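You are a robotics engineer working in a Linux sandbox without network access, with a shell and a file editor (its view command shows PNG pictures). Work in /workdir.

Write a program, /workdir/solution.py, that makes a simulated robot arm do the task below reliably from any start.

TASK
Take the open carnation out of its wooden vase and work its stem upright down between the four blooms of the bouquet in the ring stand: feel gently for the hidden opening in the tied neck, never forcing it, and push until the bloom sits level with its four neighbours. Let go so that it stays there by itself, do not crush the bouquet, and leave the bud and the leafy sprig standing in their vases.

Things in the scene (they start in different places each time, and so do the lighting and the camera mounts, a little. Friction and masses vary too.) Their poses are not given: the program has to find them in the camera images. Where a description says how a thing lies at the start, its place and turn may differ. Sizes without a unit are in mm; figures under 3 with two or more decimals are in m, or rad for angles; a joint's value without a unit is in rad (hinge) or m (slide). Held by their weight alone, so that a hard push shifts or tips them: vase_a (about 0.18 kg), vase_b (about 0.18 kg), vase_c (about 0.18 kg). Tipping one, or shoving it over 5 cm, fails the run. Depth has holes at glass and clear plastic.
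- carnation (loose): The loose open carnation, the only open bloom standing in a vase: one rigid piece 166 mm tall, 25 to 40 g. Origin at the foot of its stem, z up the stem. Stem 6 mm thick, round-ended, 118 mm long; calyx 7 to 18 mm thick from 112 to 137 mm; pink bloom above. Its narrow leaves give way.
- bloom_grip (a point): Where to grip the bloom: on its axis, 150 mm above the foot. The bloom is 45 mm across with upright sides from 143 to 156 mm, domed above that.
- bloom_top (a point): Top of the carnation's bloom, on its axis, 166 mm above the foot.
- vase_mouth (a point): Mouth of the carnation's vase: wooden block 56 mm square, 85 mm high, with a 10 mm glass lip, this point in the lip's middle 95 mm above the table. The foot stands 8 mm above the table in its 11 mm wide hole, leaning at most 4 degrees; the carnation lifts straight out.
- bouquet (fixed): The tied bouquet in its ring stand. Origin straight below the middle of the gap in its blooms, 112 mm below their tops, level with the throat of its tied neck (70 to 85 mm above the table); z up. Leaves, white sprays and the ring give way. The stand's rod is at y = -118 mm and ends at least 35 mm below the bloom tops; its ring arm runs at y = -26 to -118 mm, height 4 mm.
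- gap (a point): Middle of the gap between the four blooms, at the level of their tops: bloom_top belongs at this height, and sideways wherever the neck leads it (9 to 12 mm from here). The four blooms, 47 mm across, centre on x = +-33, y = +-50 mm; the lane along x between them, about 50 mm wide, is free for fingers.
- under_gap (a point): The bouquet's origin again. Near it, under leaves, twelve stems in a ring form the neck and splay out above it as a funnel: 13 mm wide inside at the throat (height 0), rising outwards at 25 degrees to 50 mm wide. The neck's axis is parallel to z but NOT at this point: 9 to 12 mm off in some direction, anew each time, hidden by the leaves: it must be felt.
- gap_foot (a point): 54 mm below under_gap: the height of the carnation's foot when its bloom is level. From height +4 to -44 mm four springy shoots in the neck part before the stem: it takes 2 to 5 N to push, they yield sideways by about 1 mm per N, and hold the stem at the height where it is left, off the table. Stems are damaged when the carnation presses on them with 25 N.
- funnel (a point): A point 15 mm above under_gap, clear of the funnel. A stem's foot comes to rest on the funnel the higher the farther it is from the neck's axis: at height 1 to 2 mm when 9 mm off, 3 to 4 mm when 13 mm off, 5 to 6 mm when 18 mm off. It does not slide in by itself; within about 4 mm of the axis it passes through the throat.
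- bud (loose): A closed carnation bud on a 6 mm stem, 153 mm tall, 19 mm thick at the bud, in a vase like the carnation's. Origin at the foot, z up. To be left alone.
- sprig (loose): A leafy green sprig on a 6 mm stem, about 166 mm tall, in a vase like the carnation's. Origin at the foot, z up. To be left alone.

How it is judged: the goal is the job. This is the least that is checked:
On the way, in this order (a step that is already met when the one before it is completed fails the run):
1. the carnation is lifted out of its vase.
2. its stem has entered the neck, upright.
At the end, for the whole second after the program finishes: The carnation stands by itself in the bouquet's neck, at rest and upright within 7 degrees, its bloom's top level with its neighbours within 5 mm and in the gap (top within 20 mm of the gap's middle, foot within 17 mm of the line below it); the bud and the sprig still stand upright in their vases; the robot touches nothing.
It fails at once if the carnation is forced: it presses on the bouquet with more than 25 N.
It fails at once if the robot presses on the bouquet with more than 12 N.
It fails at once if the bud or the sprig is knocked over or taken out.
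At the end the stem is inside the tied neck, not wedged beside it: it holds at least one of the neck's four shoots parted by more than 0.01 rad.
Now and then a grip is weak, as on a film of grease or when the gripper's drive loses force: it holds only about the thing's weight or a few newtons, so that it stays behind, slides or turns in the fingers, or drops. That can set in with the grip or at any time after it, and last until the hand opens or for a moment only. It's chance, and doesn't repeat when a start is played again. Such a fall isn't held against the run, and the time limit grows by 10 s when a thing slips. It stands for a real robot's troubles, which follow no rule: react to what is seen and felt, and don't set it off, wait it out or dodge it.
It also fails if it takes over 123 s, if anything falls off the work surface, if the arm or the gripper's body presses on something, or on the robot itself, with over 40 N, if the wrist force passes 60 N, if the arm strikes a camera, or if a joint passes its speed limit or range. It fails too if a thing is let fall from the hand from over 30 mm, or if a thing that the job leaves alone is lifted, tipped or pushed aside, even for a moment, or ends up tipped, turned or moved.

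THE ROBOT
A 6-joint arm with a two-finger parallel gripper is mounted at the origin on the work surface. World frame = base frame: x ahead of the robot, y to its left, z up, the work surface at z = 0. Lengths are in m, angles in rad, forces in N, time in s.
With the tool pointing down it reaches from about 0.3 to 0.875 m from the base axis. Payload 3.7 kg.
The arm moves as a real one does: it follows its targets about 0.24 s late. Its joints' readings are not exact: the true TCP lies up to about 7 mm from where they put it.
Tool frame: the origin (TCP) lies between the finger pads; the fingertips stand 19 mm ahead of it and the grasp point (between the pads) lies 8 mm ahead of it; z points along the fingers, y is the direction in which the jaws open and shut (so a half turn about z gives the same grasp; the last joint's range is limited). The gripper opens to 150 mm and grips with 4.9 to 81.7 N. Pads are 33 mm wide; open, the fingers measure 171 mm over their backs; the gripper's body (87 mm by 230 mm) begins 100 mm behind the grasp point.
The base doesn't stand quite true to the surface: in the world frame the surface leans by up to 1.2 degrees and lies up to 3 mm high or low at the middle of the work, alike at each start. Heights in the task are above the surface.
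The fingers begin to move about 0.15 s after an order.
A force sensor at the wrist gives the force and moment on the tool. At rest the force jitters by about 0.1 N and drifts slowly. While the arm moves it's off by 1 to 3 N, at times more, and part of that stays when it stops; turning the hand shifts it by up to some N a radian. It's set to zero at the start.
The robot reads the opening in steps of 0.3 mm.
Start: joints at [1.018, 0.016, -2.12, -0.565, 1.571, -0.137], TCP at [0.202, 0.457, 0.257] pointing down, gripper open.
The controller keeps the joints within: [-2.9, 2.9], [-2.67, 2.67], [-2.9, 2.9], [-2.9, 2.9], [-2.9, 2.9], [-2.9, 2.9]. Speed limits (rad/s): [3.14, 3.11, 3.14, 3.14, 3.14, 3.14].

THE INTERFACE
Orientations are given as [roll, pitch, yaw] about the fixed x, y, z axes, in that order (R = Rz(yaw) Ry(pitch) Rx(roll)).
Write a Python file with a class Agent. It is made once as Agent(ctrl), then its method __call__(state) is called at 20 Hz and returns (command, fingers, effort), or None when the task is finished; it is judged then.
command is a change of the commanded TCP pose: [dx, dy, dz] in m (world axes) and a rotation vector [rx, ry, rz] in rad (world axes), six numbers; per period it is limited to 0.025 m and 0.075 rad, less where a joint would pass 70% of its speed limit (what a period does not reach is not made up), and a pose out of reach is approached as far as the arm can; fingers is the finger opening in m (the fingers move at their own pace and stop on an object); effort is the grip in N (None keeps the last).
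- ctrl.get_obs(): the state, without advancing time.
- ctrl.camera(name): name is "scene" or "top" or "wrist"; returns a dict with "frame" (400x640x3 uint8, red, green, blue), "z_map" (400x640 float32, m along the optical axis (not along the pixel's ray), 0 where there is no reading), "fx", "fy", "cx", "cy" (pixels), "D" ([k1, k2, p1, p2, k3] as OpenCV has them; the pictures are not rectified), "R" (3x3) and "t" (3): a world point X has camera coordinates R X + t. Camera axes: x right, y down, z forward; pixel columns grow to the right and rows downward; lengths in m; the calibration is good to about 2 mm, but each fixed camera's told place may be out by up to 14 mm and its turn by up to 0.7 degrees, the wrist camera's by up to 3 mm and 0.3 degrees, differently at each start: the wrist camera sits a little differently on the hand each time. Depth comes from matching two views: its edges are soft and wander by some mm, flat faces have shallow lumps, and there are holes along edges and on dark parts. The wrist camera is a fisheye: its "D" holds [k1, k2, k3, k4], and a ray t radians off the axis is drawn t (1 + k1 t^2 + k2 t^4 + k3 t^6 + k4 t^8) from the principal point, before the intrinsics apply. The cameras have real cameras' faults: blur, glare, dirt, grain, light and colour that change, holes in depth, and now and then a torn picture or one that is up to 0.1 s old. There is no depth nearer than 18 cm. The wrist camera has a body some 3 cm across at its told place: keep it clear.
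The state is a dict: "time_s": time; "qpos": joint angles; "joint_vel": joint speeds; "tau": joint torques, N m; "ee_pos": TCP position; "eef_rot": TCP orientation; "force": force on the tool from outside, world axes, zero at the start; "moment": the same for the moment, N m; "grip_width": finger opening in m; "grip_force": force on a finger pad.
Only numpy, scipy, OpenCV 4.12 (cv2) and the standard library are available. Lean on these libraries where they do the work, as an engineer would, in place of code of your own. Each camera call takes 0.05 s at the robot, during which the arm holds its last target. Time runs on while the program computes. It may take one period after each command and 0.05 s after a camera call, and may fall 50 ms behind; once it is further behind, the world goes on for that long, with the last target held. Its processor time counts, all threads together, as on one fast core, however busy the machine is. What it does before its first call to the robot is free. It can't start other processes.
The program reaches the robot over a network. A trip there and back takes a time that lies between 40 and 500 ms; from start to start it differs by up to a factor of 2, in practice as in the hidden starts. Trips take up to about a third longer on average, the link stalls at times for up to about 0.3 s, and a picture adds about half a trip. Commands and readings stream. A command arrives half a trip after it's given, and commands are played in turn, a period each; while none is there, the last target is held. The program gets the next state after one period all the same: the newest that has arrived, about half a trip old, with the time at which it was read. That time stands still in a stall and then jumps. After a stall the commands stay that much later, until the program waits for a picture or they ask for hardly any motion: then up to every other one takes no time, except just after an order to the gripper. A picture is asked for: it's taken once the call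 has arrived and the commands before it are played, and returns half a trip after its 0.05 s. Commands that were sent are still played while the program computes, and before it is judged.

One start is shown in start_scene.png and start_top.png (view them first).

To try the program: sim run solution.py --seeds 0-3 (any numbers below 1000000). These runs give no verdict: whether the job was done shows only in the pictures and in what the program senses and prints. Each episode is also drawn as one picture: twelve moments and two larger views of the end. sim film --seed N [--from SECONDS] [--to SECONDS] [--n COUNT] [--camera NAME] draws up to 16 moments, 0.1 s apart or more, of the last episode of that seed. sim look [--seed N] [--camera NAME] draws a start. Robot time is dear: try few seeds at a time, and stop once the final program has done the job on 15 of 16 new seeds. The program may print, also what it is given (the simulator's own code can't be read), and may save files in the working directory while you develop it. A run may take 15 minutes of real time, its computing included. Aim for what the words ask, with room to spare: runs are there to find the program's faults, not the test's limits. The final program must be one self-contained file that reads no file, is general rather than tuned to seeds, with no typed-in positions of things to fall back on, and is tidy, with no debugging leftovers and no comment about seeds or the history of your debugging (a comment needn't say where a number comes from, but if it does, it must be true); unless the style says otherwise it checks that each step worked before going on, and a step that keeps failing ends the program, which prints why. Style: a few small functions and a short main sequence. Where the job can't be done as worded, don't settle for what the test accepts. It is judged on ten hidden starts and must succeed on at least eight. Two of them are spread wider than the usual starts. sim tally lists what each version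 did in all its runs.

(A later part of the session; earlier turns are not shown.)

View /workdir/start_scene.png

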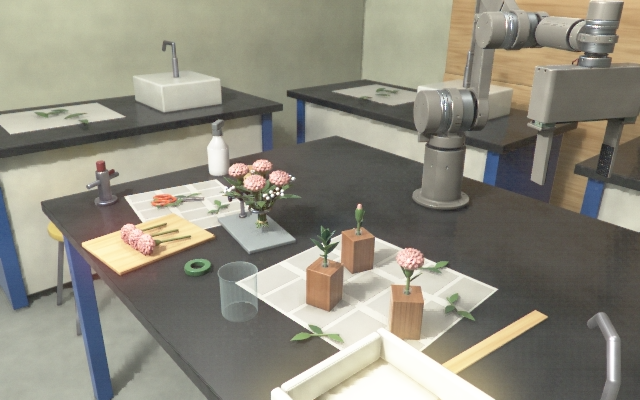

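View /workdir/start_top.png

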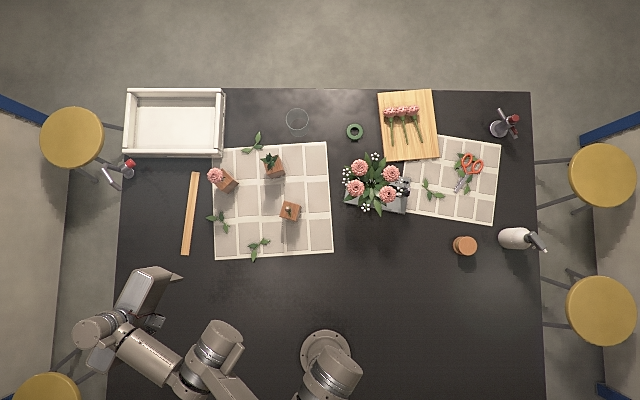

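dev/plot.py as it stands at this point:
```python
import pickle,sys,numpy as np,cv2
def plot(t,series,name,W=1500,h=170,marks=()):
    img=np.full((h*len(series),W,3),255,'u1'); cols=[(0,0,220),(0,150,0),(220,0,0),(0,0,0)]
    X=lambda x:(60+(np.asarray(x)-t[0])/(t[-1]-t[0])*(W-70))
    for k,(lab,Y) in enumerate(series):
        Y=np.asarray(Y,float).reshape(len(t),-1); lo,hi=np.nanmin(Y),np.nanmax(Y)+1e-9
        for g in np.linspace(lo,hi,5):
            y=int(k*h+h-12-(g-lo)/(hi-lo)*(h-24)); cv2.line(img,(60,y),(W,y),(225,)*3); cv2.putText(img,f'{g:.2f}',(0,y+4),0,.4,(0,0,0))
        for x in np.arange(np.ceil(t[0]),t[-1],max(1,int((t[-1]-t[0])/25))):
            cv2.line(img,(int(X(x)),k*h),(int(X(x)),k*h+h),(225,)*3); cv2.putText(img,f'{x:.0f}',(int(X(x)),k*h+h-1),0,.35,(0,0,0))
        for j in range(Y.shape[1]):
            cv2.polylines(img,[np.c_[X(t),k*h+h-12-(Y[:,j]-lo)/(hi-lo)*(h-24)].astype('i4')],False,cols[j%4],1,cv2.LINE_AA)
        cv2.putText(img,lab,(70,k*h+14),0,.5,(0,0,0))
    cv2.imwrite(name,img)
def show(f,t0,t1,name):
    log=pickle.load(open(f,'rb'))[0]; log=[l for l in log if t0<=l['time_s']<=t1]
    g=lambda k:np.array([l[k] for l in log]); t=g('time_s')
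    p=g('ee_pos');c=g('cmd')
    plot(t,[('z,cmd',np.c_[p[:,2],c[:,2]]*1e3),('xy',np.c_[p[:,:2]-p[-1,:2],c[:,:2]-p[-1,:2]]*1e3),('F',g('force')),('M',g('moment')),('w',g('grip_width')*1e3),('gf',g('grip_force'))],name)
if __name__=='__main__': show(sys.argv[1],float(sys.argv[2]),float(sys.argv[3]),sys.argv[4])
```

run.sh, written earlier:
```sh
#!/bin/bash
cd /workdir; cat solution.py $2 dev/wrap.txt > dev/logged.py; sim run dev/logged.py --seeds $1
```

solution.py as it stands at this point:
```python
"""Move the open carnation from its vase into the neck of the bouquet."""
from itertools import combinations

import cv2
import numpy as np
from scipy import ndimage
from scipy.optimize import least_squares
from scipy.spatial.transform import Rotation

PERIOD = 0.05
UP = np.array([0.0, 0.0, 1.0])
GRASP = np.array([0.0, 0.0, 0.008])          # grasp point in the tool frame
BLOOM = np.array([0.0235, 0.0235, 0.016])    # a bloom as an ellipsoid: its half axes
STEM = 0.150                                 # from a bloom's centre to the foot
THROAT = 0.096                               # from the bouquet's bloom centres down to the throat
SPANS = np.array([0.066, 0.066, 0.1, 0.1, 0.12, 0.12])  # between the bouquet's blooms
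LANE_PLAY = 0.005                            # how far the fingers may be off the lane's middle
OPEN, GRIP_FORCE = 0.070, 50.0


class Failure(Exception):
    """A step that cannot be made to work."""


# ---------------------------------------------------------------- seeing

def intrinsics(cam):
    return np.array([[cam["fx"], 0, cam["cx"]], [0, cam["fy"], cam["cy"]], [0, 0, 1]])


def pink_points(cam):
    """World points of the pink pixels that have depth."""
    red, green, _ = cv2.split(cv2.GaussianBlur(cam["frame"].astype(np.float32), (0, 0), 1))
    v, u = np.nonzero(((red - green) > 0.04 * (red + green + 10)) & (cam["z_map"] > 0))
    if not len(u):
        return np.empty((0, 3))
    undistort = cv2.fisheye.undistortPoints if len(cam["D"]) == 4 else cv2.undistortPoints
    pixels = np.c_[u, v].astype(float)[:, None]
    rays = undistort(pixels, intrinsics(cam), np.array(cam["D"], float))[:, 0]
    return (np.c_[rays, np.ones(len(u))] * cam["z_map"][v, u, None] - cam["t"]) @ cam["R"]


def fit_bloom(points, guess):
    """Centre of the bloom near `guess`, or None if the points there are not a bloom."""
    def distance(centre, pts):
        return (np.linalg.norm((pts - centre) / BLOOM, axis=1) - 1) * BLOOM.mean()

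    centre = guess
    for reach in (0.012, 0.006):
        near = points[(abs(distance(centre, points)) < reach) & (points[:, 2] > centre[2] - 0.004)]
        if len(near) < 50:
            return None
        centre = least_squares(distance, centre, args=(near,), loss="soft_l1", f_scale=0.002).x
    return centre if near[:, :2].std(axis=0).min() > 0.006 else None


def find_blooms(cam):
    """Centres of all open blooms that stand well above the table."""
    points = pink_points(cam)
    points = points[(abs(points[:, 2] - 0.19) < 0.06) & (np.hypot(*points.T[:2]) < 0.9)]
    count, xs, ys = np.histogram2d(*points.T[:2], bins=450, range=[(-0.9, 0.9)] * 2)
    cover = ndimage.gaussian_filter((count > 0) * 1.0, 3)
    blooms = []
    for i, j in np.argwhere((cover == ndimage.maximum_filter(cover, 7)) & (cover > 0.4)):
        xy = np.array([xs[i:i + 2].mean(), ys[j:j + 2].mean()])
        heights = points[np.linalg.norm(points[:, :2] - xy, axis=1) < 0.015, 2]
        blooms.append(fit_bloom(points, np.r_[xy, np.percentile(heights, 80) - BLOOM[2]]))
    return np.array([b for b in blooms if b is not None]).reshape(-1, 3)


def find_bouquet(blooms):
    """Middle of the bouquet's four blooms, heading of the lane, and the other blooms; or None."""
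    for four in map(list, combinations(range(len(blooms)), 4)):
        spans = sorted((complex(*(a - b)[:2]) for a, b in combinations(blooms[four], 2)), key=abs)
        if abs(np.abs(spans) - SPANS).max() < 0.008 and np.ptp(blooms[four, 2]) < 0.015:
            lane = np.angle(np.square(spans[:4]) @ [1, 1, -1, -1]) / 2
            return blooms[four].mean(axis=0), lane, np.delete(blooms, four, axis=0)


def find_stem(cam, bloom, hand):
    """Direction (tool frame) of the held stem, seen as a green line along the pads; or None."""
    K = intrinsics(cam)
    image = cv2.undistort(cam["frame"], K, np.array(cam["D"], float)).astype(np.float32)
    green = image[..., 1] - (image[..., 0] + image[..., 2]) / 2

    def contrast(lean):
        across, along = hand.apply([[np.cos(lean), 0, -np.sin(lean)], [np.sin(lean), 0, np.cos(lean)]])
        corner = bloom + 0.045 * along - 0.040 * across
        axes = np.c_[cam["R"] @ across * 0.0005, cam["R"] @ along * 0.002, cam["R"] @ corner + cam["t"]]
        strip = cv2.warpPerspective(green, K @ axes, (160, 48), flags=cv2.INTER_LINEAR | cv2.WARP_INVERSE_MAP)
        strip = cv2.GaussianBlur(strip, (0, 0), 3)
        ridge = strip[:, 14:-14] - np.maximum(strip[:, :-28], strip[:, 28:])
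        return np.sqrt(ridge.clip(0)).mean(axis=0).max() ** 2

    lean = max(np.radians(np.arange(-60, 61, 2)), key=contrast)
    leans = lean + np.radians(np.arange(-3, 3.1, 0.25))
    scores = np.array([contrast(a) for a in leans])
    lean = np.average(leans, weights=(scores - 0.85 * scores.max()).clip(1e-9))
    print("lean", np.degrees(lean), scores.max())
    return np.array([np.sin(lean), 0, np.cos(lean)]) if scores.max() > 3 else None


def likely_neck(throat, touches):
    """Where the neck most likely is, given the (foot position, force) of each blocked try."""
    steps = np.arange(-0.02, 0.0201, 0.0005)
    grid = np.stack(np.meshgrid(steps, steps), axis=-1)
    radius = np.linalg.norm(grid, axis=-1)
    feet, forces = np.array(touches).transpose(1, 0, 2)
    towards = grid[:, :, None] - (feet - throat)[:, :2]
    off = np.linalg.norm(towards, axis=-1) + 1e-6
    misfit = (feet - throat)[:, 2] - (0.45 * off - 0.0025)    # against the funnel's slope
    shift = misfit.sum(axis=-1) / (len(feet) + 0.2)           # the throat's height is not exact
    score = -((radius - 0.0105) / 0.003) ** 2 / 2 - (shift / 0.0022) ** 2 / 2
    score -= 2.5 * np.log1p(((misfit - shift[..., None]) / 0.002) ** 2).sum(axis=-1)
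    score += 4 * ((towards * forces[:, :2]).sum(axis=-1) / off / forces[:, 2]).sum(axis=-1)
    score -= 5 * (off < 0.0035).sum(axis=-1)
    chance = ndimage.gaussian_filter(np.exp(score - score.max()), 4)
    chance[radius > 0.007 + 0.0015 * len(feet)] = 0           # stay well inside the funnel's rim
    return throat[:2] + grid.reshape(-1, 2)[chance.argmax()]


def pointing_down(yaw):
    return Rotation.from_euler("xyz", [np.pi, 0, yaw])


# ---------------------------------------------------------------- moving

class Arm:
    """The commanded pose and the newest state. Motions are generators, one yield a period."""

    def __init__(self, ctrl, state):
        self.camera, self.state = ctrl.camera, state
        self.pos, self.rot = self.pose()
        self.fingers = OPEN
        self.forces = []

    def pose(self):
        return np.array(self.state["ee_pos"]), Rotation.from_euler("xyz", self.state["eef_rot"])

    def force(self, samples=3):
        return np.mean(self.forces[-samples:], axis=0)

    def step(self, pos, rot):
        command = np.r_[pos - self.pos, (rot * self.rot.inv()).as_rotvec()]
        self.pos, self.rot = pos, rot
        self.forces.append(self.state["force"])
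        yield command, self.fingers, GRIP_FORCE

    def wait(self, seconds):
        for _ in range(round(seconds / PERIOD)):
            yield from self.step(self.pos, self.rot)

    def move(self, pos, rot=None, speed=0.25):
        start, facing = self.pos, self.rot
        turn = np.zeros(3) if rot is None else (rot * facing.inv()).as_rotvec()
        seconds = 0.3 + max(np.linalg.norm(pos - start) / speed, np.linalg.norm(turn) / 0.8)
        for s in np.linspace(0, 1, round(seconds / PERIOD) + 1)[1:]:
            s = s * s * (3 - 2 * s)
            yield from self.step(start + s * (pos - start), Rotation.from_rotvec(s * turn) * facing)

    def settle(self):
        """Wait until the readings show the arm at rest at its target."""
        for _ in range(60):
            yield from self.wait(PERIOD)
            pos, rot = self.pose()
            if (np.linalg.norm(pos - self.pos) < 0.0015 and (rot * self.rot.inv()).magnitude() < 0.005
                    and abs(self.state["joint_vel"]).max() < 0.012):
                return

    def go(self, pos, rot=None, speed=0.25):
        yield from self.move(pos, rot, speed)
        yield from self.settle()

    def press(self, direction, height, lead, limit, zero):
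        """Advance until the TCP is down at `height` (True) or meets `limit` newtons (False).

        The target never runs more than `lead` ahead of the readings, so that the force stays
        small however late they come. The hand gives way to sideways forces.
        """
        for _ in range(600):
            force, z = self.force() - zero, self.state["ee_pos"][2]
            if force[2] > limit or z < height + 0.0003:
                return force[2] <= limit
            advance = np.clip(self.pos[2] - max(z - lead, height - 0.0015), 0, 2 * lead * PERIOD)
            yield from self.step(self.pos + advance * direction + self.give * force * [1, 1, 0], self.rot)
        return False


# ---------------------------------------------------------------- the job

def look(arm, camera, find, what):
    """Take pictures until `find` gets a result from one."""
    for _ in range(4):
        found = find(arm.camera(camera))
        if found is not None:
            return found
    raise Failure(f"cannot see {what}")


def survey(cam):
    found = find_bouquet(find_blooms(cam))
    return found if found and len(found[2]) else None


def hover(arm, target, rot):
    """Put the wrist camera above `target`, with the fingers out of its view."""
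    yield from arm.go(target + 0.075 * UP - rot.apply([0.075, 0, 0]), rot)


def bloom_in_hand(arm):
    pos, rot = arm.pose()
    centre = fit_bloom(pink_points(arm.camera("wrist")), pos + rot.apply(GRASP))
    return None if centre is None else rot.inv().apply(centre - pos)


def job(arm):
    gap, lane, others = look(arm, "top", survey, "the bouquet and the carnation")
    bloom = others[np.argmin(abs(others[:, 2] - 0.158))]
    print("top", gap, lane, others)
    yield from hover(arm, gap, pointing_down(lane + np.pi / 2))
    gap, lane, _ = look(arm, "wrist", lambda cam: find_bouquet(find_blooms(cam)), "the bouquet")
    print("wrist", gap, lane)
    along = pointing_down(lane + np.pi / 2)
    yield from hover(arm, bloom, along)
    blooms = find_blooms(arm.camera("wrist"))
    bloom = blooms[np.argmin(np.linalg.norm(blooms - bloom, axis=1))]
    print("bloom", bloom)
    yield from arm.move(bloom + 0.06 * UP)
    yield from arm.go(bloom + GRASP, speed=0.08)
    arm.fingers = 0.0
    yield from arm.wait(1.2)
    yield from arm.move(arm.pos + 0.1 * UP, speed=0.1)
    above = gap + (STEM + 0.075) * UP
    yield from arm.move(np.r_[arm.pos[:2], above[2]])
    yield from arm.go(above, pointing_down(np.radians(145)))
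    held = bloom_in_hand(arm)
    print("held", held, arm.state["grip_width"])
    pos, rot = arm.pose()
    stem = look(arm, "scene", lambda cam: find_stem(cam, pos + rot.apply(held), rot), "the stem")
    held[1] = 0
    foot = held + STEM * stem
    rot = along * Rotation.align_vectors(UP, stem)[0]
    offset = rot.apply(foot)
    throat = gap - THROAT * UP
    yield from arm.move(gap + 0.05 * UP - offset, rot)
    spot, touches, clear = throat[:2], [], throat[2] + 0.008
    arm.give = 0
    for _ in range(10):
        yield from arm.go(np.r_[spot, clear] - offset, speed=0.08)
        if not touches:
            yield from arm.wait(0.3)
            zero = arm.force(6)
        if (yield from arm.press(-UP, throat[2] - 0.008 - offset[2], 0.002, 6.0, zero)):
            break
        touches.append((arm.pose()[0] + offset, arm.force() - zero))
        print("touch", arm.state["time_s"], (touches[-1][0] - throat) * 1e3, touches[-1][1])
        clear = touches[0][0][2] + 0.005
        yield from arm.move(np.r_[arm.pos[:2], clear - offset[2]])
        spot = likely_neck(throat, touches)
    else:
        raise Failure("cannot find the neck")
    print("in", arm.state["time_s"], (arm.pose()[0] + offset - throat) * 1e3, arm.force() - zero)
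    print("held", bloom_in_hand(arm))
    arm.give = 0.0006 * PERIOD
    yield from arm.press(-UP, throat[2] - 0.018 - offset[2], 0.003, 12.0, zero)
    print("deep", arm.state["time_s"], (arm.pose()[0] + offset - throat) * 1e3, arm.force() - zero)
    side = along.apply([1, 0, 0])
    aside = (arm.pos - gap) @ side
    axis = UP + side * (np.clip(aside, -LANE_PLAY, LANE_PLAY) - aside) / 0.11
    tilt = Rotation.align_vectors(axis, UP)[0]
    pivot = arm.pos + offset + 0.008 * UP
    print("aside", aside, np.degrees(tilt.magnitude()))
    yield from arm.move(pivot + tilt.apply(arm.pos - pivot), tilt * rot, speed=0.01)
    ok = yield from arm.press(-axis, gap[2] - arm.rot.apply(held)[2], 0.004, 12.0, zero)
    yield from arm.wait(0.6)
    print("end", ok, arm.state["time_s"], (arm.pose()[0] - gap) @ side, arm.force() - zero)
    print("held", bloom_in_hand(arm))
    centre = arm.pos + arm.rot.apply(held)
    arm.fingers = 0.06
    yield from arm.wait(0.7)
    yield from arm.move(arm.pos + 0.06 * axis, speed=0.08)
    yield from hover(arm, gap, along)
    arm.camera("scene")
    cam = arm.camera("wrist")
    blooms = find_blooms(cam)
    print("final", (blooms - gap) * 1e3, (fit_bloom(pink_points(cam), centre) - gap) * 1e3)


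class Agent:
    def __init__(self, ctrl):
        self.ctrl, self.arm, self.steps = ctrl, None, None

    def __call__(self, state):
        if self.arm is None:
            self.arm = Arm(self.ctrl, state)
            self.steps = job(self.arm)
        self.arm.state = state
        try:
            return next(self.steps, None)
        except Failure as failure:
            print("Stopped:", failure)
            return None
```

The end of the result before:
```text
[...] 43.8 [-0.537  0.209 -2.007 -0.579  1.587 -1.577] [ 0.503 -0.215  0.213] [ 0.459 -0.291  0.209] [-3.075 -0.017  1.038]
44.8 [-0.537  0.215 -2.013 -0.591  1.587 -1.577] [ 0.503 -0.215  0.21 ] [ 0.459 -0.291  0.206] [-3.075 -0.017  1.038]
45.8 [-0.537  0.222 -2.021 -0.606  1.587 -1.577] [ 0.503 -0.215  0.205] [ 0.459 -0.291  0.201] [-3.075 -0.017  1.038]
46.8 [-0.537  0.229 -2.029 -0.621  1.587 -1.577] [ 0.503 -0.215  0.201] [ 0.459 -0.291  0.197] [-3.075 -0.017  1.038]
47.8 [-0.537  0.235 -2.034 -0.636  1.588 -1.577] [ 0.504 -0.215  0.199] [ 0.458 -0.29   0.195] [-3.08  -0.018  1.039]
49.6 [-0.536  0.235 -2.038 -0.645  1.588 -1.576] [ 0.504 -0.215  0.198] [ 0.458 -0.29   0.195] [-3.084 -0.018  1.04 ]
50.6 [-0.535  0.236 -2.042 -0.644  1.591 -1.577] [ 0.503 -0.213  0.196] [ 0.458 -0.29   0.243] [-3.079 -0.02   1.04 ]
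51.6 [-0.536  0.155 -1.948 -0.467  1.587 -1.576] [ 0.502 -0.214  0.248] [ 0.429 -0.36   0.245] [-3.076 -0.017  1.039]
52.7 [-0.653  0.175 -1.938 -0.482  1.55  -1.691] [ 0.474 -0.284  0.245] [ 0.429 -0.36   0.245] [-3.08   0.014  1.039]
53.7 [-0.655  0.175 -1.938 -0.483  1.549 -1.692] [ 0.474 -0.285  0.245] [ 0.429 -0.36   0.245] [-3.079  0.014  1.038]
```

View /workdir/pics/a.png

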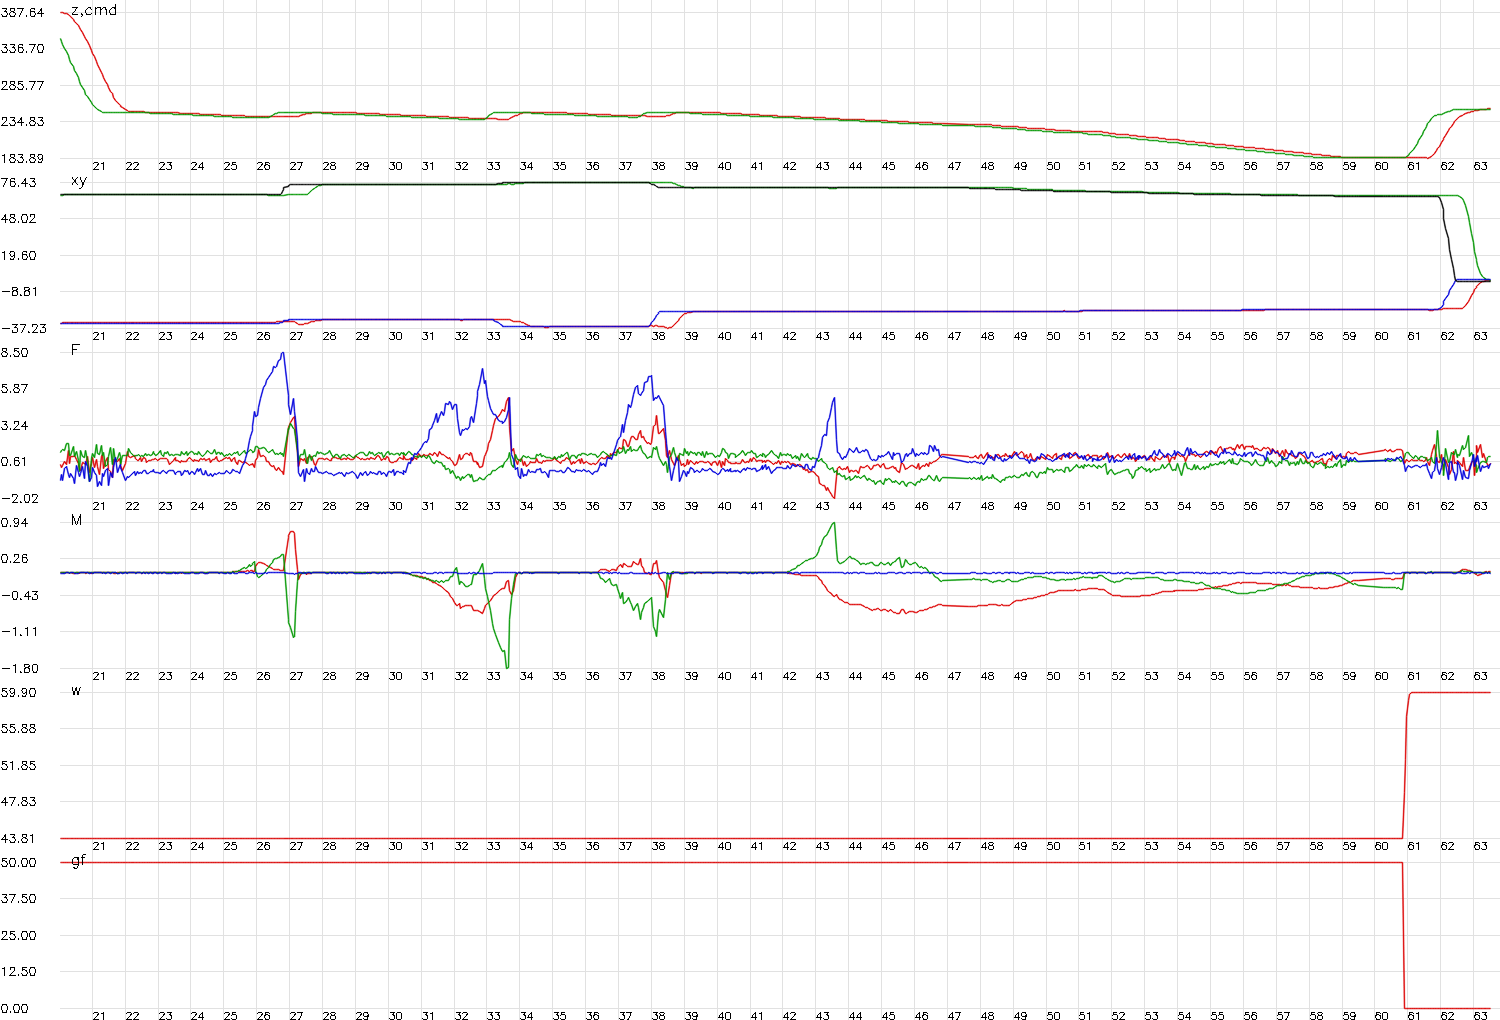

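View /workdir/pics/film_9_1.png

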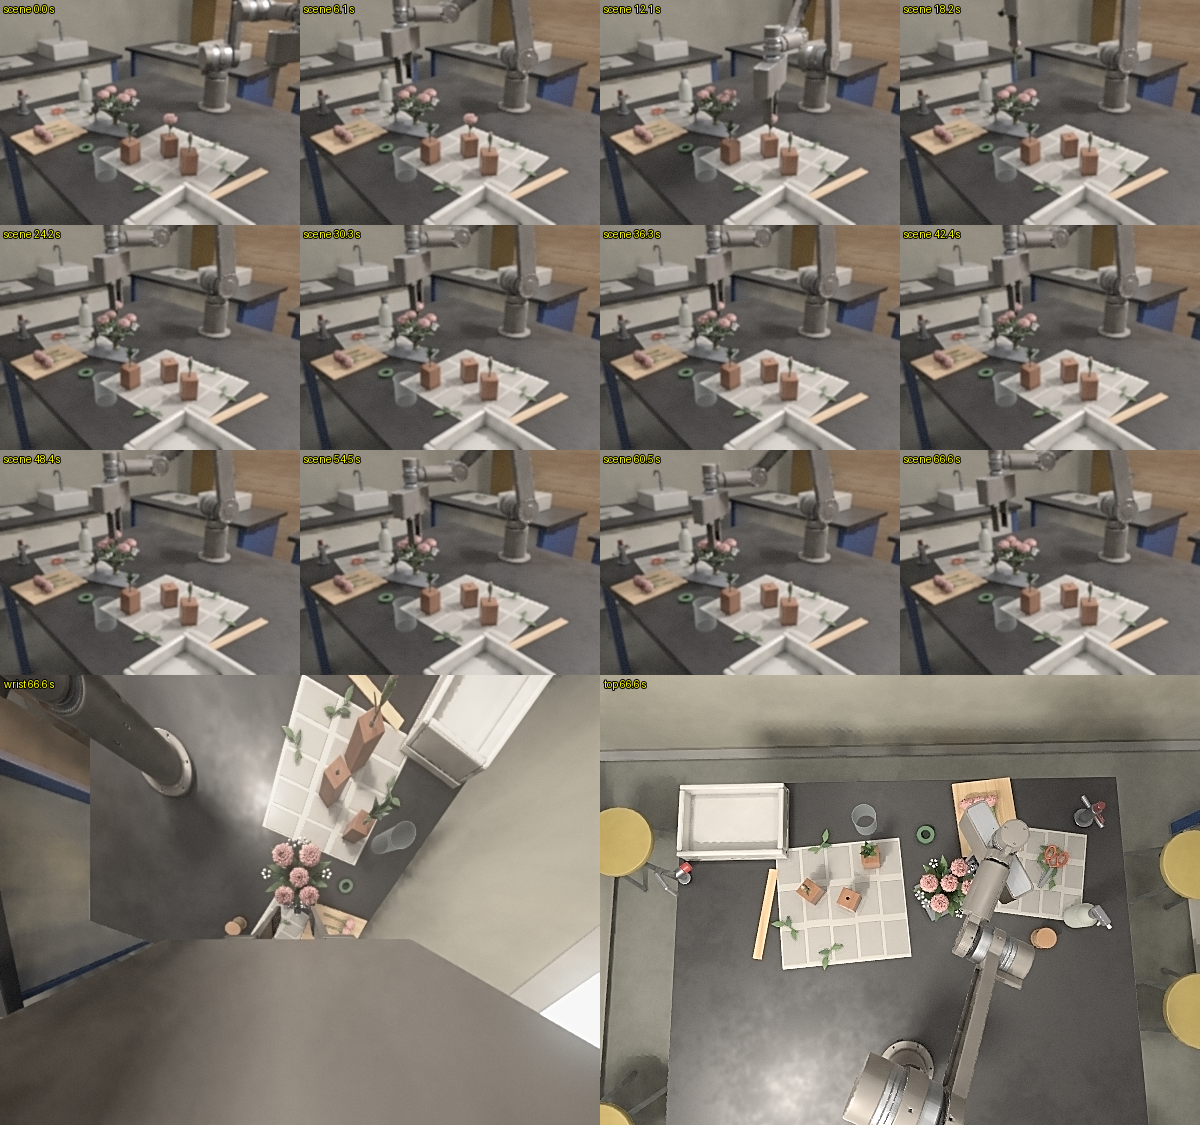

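```bash
cd /workdir; python3 - <<'E'
s=open('solution.py').read()
s=s.replace('''def pointing_down(yaw):
    return Rotation.from_euler("xyz", [np.pi, 0, yaw])
''','''def pointing_down(place, jaws):
    """Hand down at `place`, jaws shutting along the heading `jaws`, last joint nearest its middle."""
    azimuth = np.arctan2(place[1], place[0])
    return Rotation.from_euler("z", azimuth + (jaws - azimuth) % np.pi - np.pi / 2) * FLIP
''')
s=s.replace('''GRASP = ''','''FLIP = Rotation.from_euler("x", np.pi)      # the hand pointing down
GRASP = ''',1)
s=s.replace('''        start, facing = self.pos, self.rot
        turn = np.zeros(3) if rot is None else (rot * facing.inv()).as_rotvec()
''','''        start, facing = self.pos, (self.rot * FLIP).as_euler("xyz")
        turn = np.zeros(3) if rot is None else (rot * FLIP).as_euler("xyz") - facing
''')
s=s.replace("Rotation.from_rotvec(s * turn) * facing)",'Rotation.from_euler("xyz", facing + s * turn) * FLIP)')
s=s.replace("0.070, 50.0","0.070, 70.0")
s=s.replace('''    yield from hover(arm, gap, pointing_down(lane + np.pi / 2))
''','''    scene = arm.camera("scene")
    sight = -scene["R"].T @ scene["t"] - gap
    sideways = pointing_down(gap, np.arctan2(sight[1], sight[0]))
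    along = pointing_down(gap, lane)
    yield from hover(arm, gap, along)
''')
s=s.replace('''    along = pointing_down(lane + np.pi / 2)
    yield from hover(arm, bloom, along)
''','''    along = max([along, pointing_down(gap, lane), pointing_down(gap, lane) * Rotation.from_euler("z", np.pi)][1:], key=lambda r: -(r * along.inv()).magnitude())
    yield from hover(arm, bloom, sideways)
''')
s=s.replace("pointing_down(np.radians(145))","sideways")
s=s.replace("    held[1] = 0\n","")
s=s.replace("yield from arm.move(np.r_[arm.pos[:2], clear - offset[2]])","yield from arm.move(np.r_[arm.pos[:2], clear - offset[2]], speed=0.015)")
open('solution.py','w').write(s)
E
dev/run.sh 2-7
```

```text
seed 2: ran (63.96 s)
  peaks (forces smoothed over 0.04 s; joint_speed as a share of its limit): {'wrist_N': 12.51, 'joint_speed': 0.31}
  printed:
    /workdir/data/r16942_5679.pkl
    top [ 0.4667 -0.2931  0.1778] -0.4144584757162129 [[0.6934 0.0949 0.1647]]
    wrist [ 0.4596 -0.2873  0.1691] -0.4003445247874892
    bloom [0.6808 0.1011 0.1523]
    held [0.0009 0.0014 0.0083] 0.043806
    lean 1.4875301705179158 17.712334
    touch 32.0583 [ 0.3926 -0.1455  1.6431] [-2.3315  1.4063  6.6915]
    in 42.3583 [-7.5765  4.2494 -7.705 ] [-0.3406 -1.3358  1.4215]
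    held [0.0005 0.0002 0.0088]
    deep 46.7583 [ -8.4147   2.3234 -17.9455] [-0.3483 -0.7053  0.3595]
    aside 0.0011213816413022505 0.0
    end True 56.225 0.00459143736442029 [ 0.2957 -0.6577  0.7828]
    held [0.0004 0.0006 0.0082]
    final [[-48.264  -32.2066   0.0201]
     [ -8.405    0.077   -1.402 ]
     [-10.6367  56.9743  -0.627 ]
     [ 10.172  -57.3937   0.6062]
     [ 48.2096  32.4261  -0.0363]] [-8.4224  0.0545 -1.4002]
seed 3: ran (74.95 s)
  peaks (forces smoothed over 0.04 s; joint_speed as a share of its limit): {'wrist_N': 12.08, 'joint_speed': 0.27}
  printed:
    /workdir/data/r16942_5681.pkl
    top [ 0.5086 -0.2114  0.1829] 0.08350807968197957 [[0.6335 0.2727 0.1571]]
    wrist [ 0.5097 -0.1994  0.1741] 0.09437006962072367
    bloom [0.631  0.2852 0.151 ]
    held [0.0011 0.0005 0.0081] 0.043806
    lean 0.6373358357978416 23.079176
    touch 30.725 [ 0.5723 -0.0937  2.1804] [0.3361 0.0616 6.3499]
    touch 35.925 [7.9938 2.2471 2.9155] [-2.5273 -1.4516  6.1636]
    touch 42.5333 [ 4.4065 -9.3849  0.8067] [-2.1112 -0.2016  6.5479]
    in 53.075 [-3.0148 -8.8423 -7.704 ] [-0.0467 -0.663   1.7616]
    held [ 0.0009 -0.0005  0.0091]
    deep 57.325 [ -3.3118 -10.0314 -17.7213] [-0.2112 -0.7228  1.1734]
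    aside 0.009121585686318745 2.1458095075852763
    end True 67.4833 0.00590374026958166 [-0.127  -0.089   1.0101]
    held [ 0.001  -0.0004  0.0081]
    final [[-36.3121  45.6368  -0.6688]
     [ -6.6484 -12.3652  -1.693 ]
     [ 27.1001  51.2295  -0.094 ]
     [ 36.0777 -45.2624   0.6218]] [ -6.6002 -12.2356  -1.7185]
seed 4: ran (76.11 s, 0.08 s of it while the program computed)
  peaks (forces smoothed over 0.04 s; joint_speed as a share of its limit): {'wrist_N': 14.1, 'joint_speed': 0.44}
  printed:
    /workdir/data/r16942_5682.pkl
    top [ 0.5191 -0.061   0.1627] -0.427328321857921 [[0.63   0.1315 0.1402]]
    wrist [ 0.526  -0.0596  0.1735] -0.40509426094302453
    bloom [0.6334 0.1338 0.1495]
    held [0.0007 0.0005 0.0078] 0.043806
    lean 0.9026635436665812 5.076444
    touch 29.6917 [0.591  0.0394 1.9665] [0.4704 0.6574 6.4125]
    touch 34.45 [6.1656 6.0934 3.3703] [-2.7556  0.0087  6.0672]
    touch 40.5167 [-6.4667  6.8229  1.3094] [ 1.4228 -1.188   6.0236]
    touch 45.7833 [-1.1269  7.4417  2.2717] [-0.9867 -0.6856  6.0406]
    in 55.6917 [-8.4492 -0.9431 -7.7357] [ 0.0796 -0.5893  1.1691]
    held [ 0.0002 -0.0004  0.009 ]
    deep 59.6667 [ -8.1913  -2.0819 -17.8982] [ 0.3633 -0.7319  0.7748]
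    aside -0.006113261061763618 0.5798452974903144
    end True 68.8 -0.00727131851277449 [-0.1039 -0.1814  1.0601]
    held [-0.0003 -0.001   0.0079]
    final [[-493.9322   78.3644   22.0105]
     [ -48.3763  -32.0026    0.1521]
     [  -8.7194   -2.0134   -1.4395]
     [ -10.0981   57.2034   -0.7116]
     [  10.0777  -57.3935    0.6861]
     [  48.6803   31.9257   -0.2774]] [-8.7194 -2.0134 -1.4395]
seed 5: ran (63.68 s)
  peaks (forces smoothed over 0.04 s; joint_speed as a share of its limit): {'wrist_N': 8.02, 'joint_speed': 0.47}
  printed:
    /workdir/data/r16942_5683.pkl
    top [ 0.4788 -0.0634  0.1609] -0.21448970401429115 [[0.6245 0.2304 0.1424]]
    wrist [ 0.4811 -0.0571  0.1686] -0.20882413077485265
    bloom [0.6196 0.2356 0.1487]
    held [0.0008 0.0008 0.0079] 0.043806
    lean 0.6961376094349885 17.179472
    touch 30.4083 [ 0.73   -0.0572  4.1723] [-0.2143  0.0373  6.1397]
    in 42.1083 [-8.3815  0.1    -7.7447] [-0.4145  0.0273  1.5332]
    held [ 0.0004 -0.0001  0.0091]
    deep 46.3667 [ -8.7373  -0.015  -17.8126] [-0.2638 -0.189   0.7538]
    aside -0.002699576774511406 0.0
    end True 56.0667 -0.0036804103714128144 [ 0.1949 -0.117   0.7677]
    held [-0.0001 -0.0002  0.008 ]
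    final [[-445.2069   65.3282   29.2103]
     [-446.7393   50.5117   35.7188]
     [ -40.9688  -40.6757    0.1626]
     [ -20.9743   54.2213   -0.6233]
     [ -11.7356   -0.4229   -1.0557]
     [  21.1633  -53.9615    0.5664]
     [  41.0614   41.0996   -0.1983]] [-11.7356  -0.4229  -1.0557]
seed 6: ran (81.34 s)
  peaks (forces smoothed over 0.04 s; joint_speed as a share of its limit): {'wrist_N': 10.35, 'joint_speed': 0.3}
  printed:
    /workdir/data/r17118_6818.pkl
    top [ 0.551  -0.1965  0.176 ] -0.1341023176374978 [[ 0.446  -0.6022  0.1763]
     [ 0.5375  0.1927  0.1471]]
    wrist [ 0.5538 -0.188   0.178 ] -0.11432136867280233
    bloom [0.5359 0.1979 0.1529]
    held [0.001  0.0011 0.008 ] 0.043806
    lean -0.5180543327013176 6.740803
    touch 28.7333 [ 0.4585 -0.092   4.4713] [-2.1857  0.4099  6.3046]
    touch 35.5333 [-7.8961 -0.1107  2.7264] [ 1.722  -0.7381  6.1034]
    touch 42.9833 [-6.3175 -7.1408  1.2529] [ 2.1316 -0.4087  6.0572]
    in 60.3167 [ -1.1032 -10.9262  -7.7544] [ 9.9128 -0.3261  0.9074]
    held [0.0003 0.0002 0.0083]
    deep 64.3417 [  6.1515 -10.9345 -17.7516] [-0.2528  0.1288  0.8554]
    aside 0.009160063254998694 2.1658229860920577
    end True 74.05 0.003123826399466919 [-0.159   0.2471  0.5313]
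    held [0.0009 0.     0.0079]
    final [[-37.1752 -44.7114  -0.102 ]
     [-25.8256  52.0749  -0.8183]
     [  6.8218  -4.2163  -1.647 ]
     [ 26.0964 -51.6285   0.5158]
     [ 37.3061  44.5629  -0.1209]] [ 6.8268 -4.2289 -1.6449]
seed 7: ran (72.38 s)
  peaks (forces smoothed over 0.04 s; joint_speed as a share of its limit): {'wrist_N': 14.33, 'joint_speed': 0.48}
  printed:
    /workdir/data/r17128_6967.pkl
    top [ 0.5644 -0.0513  0.1635] -0.2712714838585598 [[0.4722 0.2099 0.1498]]
    wrist [ 0.5618 -0.0437  0.1643] -0.2622869527332691
    bloom [0.4681 0.2156 0.1504]
    held [ 0.0013 -0.0007  0.0079] 0.043806
    lean 0.236567428552178 16.313108
    touch 31.0667 [ 0.5807 -0.0245  1.6802] [-0.3478 -0.4562  6.4963]
    touch 36.8 [-3.3631 -7.3995  1.82  ] [1.0402 1.7153 6.6021]
    touch 41.3917 [ 7.2674 -6.7287  3.8447] [-1.8745  1.7311  6.2251]
    in 51.6833 [-8.4262  2.1469 -7.8034] [2.2318 2.1371 1.558 ]
    held [ 0.0008 -0.0011  0.0086]
    deep 55.625 [ -5.8944   5.1204 -17.769 ] [0.2228 1.4292 0.2229]
    aside 0.0027141543838570645 0.0
    end True 64.875 0.006461121348712902 [0.0795 0.0281 0.0171]
    held [ 0.0007 -0.0014  0.0078]
    final [[-43.3734 -38.4971   0.2492]
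     [-18.1104  54.2731  -0.7603]
     [ -8.4429  11.978   -1.8583]
     [ 18.4605 -55.0863   0.7015]
     [ 43.3424  38.5695  -0.4891]] [-8.3949 11.7764 -1.9009]
seed 2 drawn, picture: /workdir/pics/film_15_2.png
seed 3 drawn, picture: /workdir/pics/film_15_3.png
seed 4 drawn, picture: /workdir/pics/film_15_4.png
seed 5 drawn, picture: /workdir/pics/film_15_5.png
seed 6 drawn, picture: /workdir/pics/film_15_6.png
seed 7 drawn, picture: /workdir/pics/film_15_7.png
6 run
```

```bash
cd /workdir; cat > dev/pf.py <<'E'
import sys; sys.path.insert(0,'dev')
from plot import *
ims=[]
for f in sys.argv[3:]:
    log=[l for l in pickle.load(open(f,'rb'))[0] if float(sys.argv[1])<=l['time_s']<=float(sys.argv[2])]
    g=lambda k:np.array([l[k] for l in log]); t=g('time_s')
    plot(t,[(f+' F',g('force')),('M',g('moment'))],'pics/tmp.png',h=150); ims.append(cv2.imread('pics/tmp.png'))
cv2.imwrite('pics/a.png',np.vstack(ims))
E
python3 dev/pf.py 0 90 data/r16942_5679.pkl data/r16942_5681.pkl data/r16942_5682.pkl data/r17118_6818.pkl data/r17128_6967.pkl; python3 dev/plot.py data/r17118_6818.pkl 26 64 pics/b.png
```

View /workdir/pics/a.png

View /workdir/pics/b.png

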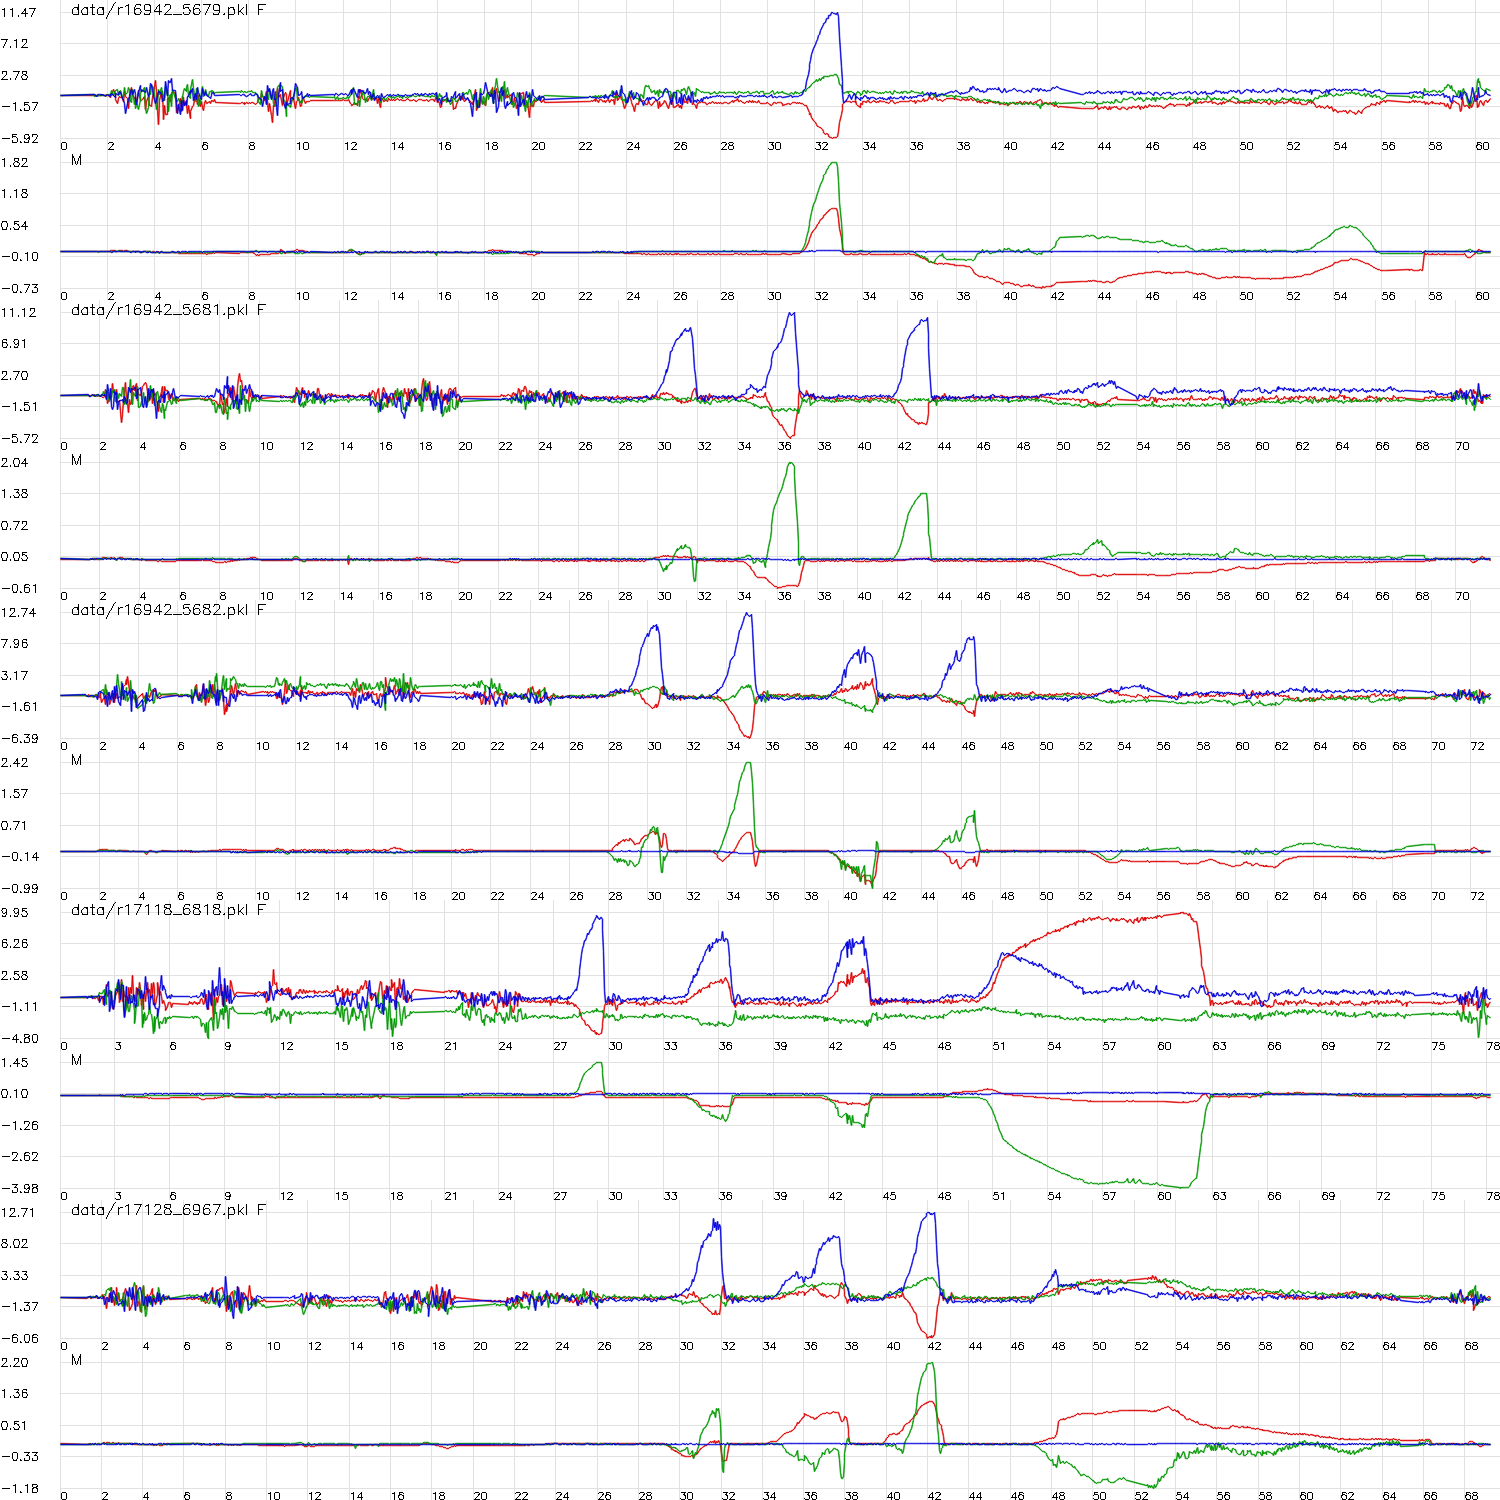

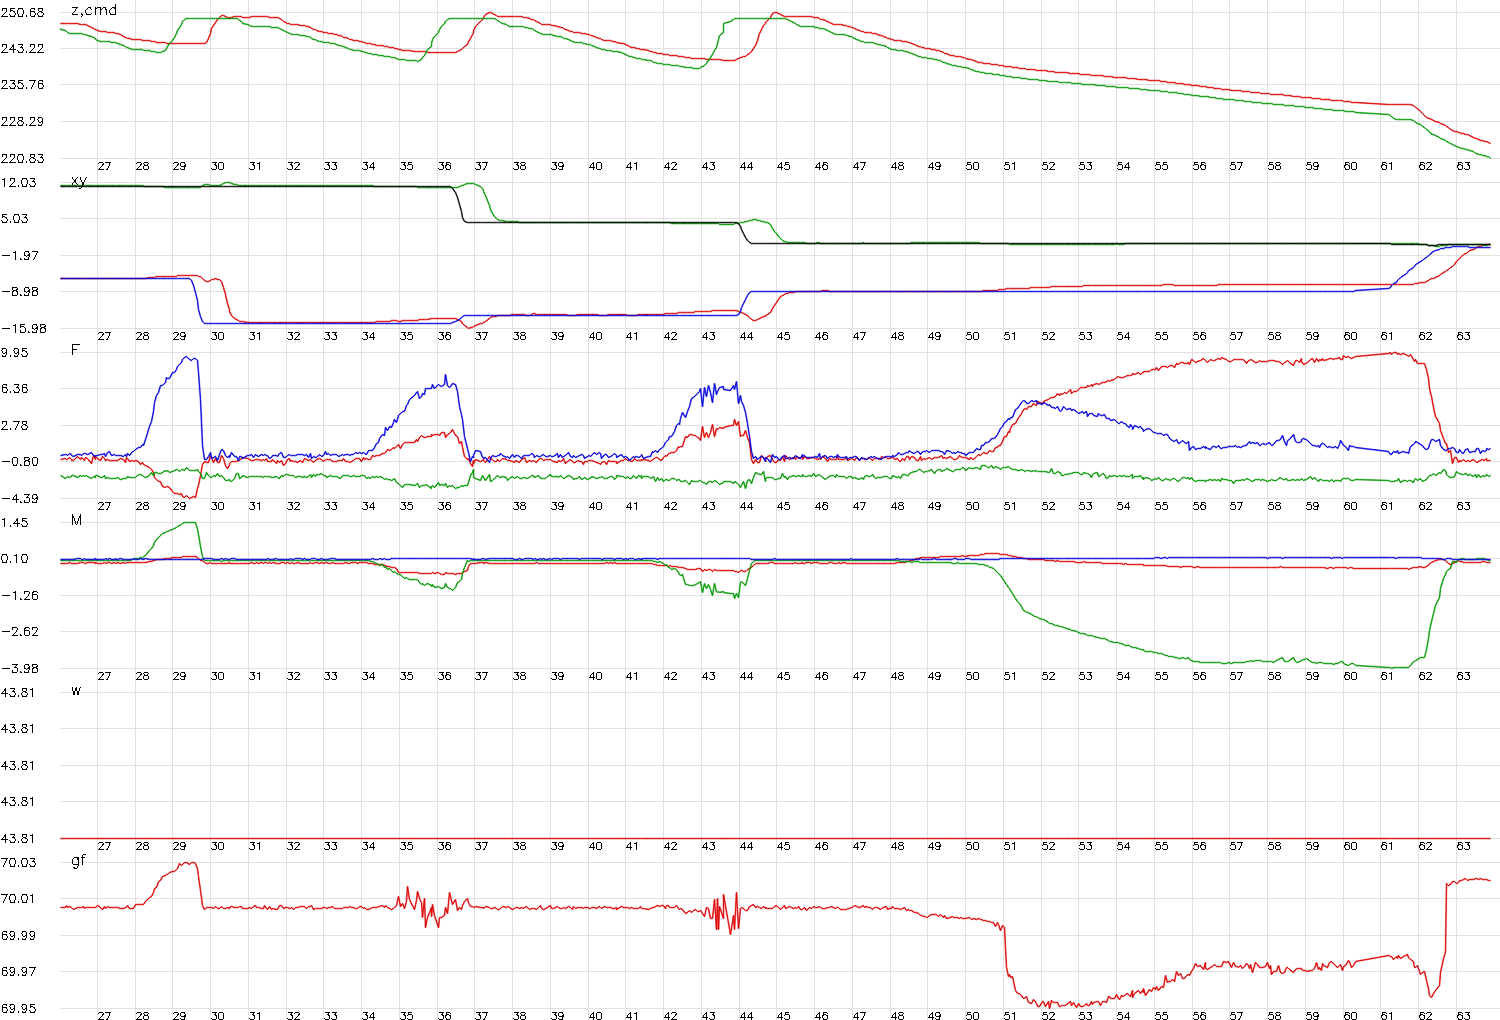

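```bash
cd /workdir; cat > dev/an.py <<'E'
import pickle,numpy as np
np.set_printoptions(precision=1,suppress=True,linewidth=200)
runs={'r16630_3599':((9.8,2),[(26.35,.7,-.1,2.29),(32.9167,3.0,7.9,-.35),(37.6167,-2.4,9.6,3.27)]),
'r16942_5679':((-8.9,1.0),[(32.0583,.39,-.15,1.64)]),
'r16942_5681':((-3.5,-11.2),[(30.725,.57,-.1,2.18),(35.925,8,2.2,2.92),(42.5333,4.4,-9.4,.81)]),
'r16942_5682':((-8,-3.3),[(29.6917,.6,0,1.97),(34.45,6.2,6.1,3.37),(40.5167,-6.5,6.8,1.31),(45.7833,-1.1,7.4,2.27)]),
'r16942_5683':((-9,-.2),[(30.4083,.73,0,4.17)]),
'r17118_6818':((6,-11),[(28.7333,.46,-.1,4.47),(35.5333,-7.9,-.1,2.73),(42.9833,-6.3,-7.1,1.25)]),
'r17128_6967':((-5.7,7.3),[(31.0667,.58,0,1.68),(36.8,-3.4,-7.4,1.82),(41.3917,7.3,-6.7,3.84)])}
for f,(n,T) in runs.items():
    log=pickle.load(open(f'data/{f}.pkl','rb'))[0]; g=lambda k:np.array([l[k] for l in log]); t=g('time_s');F=g('force');M=g('moment');P=g('ee_pos')*1e3
    print(f)
    for (te,x,y,z) in T:
        i=np.argmin(abs(t-te)); j=i
        while g('cmd')[j-1,2]>=g('cmd')[j,2] and i-j<110 and P[j,2]<P[i,2]+9 and g('cmd')[j-1,2]-g('cmd')[j,2]<.0004: j-=1
        j=max(j,i-100)
        f0=np.median(F[j:j+15],0); m0=np.median(M[j:j+15],0)
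        d=np.array(n)-[x,y]; s=f'  d={np.hypot(*d):5.1f} '
        for th in (0.7,1.5,3,6):
            k=i
            while (F[k-2:k+1,2].mean()-f0[2])>th: k-=1
            m=(M[k]-m0)/.385; lat=np.array([-m[1],m[0]])
            s+=f'| h={P[k,2]-P[i,2]+z:4.1f} r={np.hypot(*lat)/th:4.2f} a={np.degrees(np.angle(complex(*lat)/complex(*d))):5.0f} '
        print(s)
E
python3 dev/an.py
```

```text
r16630_3599
  d=  9.3 | h= 2.3 r=0.63 a=   10 | h= 2.3 r=0.29 a=   10 | h= 2.3 r=0.15 a=   10 | h= 2.3 r=0.07 a=   10 
  d=  9.0 | h=-0.1 r=3.93 a= -124 | h=-0.1 r=1.84 a= -124 | h=-0.3 r=0.84 a= -124 | h=-0.3 r=0.42 a= -124 
  d= 14.4 | h= 3.3 r=0.55 a=  135 | h= 3.3 r=0.25 a=  135 | h= 3.3 r=0.13 a=  135 | h= 3.3 r=0.06 a=  135 
r16942_5679
  d=  9.4 | h= 1.6 r=1.78 a=  160 | h= 1.6 r=0.83 a=  160 | h= 1.6 r=0.42 a=  160 | h= 1.6 r=0.21 a=  160 
r16942_5681
  d= 11.8 | h= 2.2 r=0.84 a=  112 | h= 2.2 r=0.39 a=  112 | h= 2.2 r=0.20 a=  112 | h= 2.2 r=0.10 a=  112 
  d= 17.7 | h= 2.9 r=1.25 a=  131 | h= 2.9 r=0.58 a=  131 | h= 2.9 r=0.29 a=  131 | h= 2.9 r=0.15 a=  131 
  d=  8.1 | h= 0.8 r=1.12 a=  164 | h= 0.8 r=0.52 a=  164 | h= 0.8 r=0.26 a=  164 | h= 0.8 r=0.13 a=  164 
r16942_5682
  d=  9.2 | h= 2.0 r=1.33 a=  145 | h= 2.0 r=0.62 a=  145 | h= 2.0 r=0.31 a=  145 | h= 2.0 r=0.16 a=  145 
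  d= 17.0 | h= 3.4 r=3.25 a=  124 | h= 3.4 r=1.52 a=  124 | h= 3.4 r=0.76 a=  124 | h= 3.4 r=0.38 a=  124 
  d= 10.2 | h= 1.3 r=0.91 a= -134 | h= 1.3 r=0.42 a= -134 | h= 1.3 r=0.21 a= -134 | h= 1.3 r=0.11 a= -134 
  d= 12.7 | h= 2.3 r=0.39 a= -170 | h= 2.3 r=0.18 a= -170 | h= 2.3 r=0.09 a= -170 | h= 2.3 r=0.05 a= -170 
r16942_5683
  d=  9.7 | h= 4.2 r=0.18 a=    5 | h= 4.2 r=0.08 a=    5 | h= 4.2 r=0.04 a=    5 | h= 4.2 r=0.02 a=    5 
r17118_6818
  d= 12.2 | h= 4.5 r=0.93 a=   49 | h= 4.5 r=0.43 a=   49 | h= 4.5 r=0.22 a=   49 | h= 4.5 r=0.11 a=   49 
  d= 17.7 | h= 2.7 r=0.35 a= -141 | h= 2.7 r=0.16 a= -141 | h= 2.7 r=0.08 a= -141 | h= 2.7 r=0.04 a= -141 
  d= 12.9 | h= 1.2 r=1.50 a= -171 | h= 1.2 r=0.70 a= -171 | h= 1.2 r=0.35 a= -171 | h= 1.2 r=0.18 a= -171 
r17128_6967
  d=  9.6 | h= 1.7 r=1.30 a= -152 | h= 1.7 r=0.60 a= -152 | h= 1.7 r=0.30 a= -152 | h= 1.7 r=0.15 a= -152 
  d= 14.9 | h= 1.8 r=0.72 a= -111 | h= 1.8 r=0.34 a= -111 | h= 1.8 r=0.17 a= -111 | h= 1.8 r=0.08 a= -111 
  d= 19.1 | h= 3.8 r=3.90 a= -148 | h= 3.8 r=1.82 a= -148 | h= 3.8 r=0.91 a= -148 | h= 3.8 r=0.45 a= -148
```

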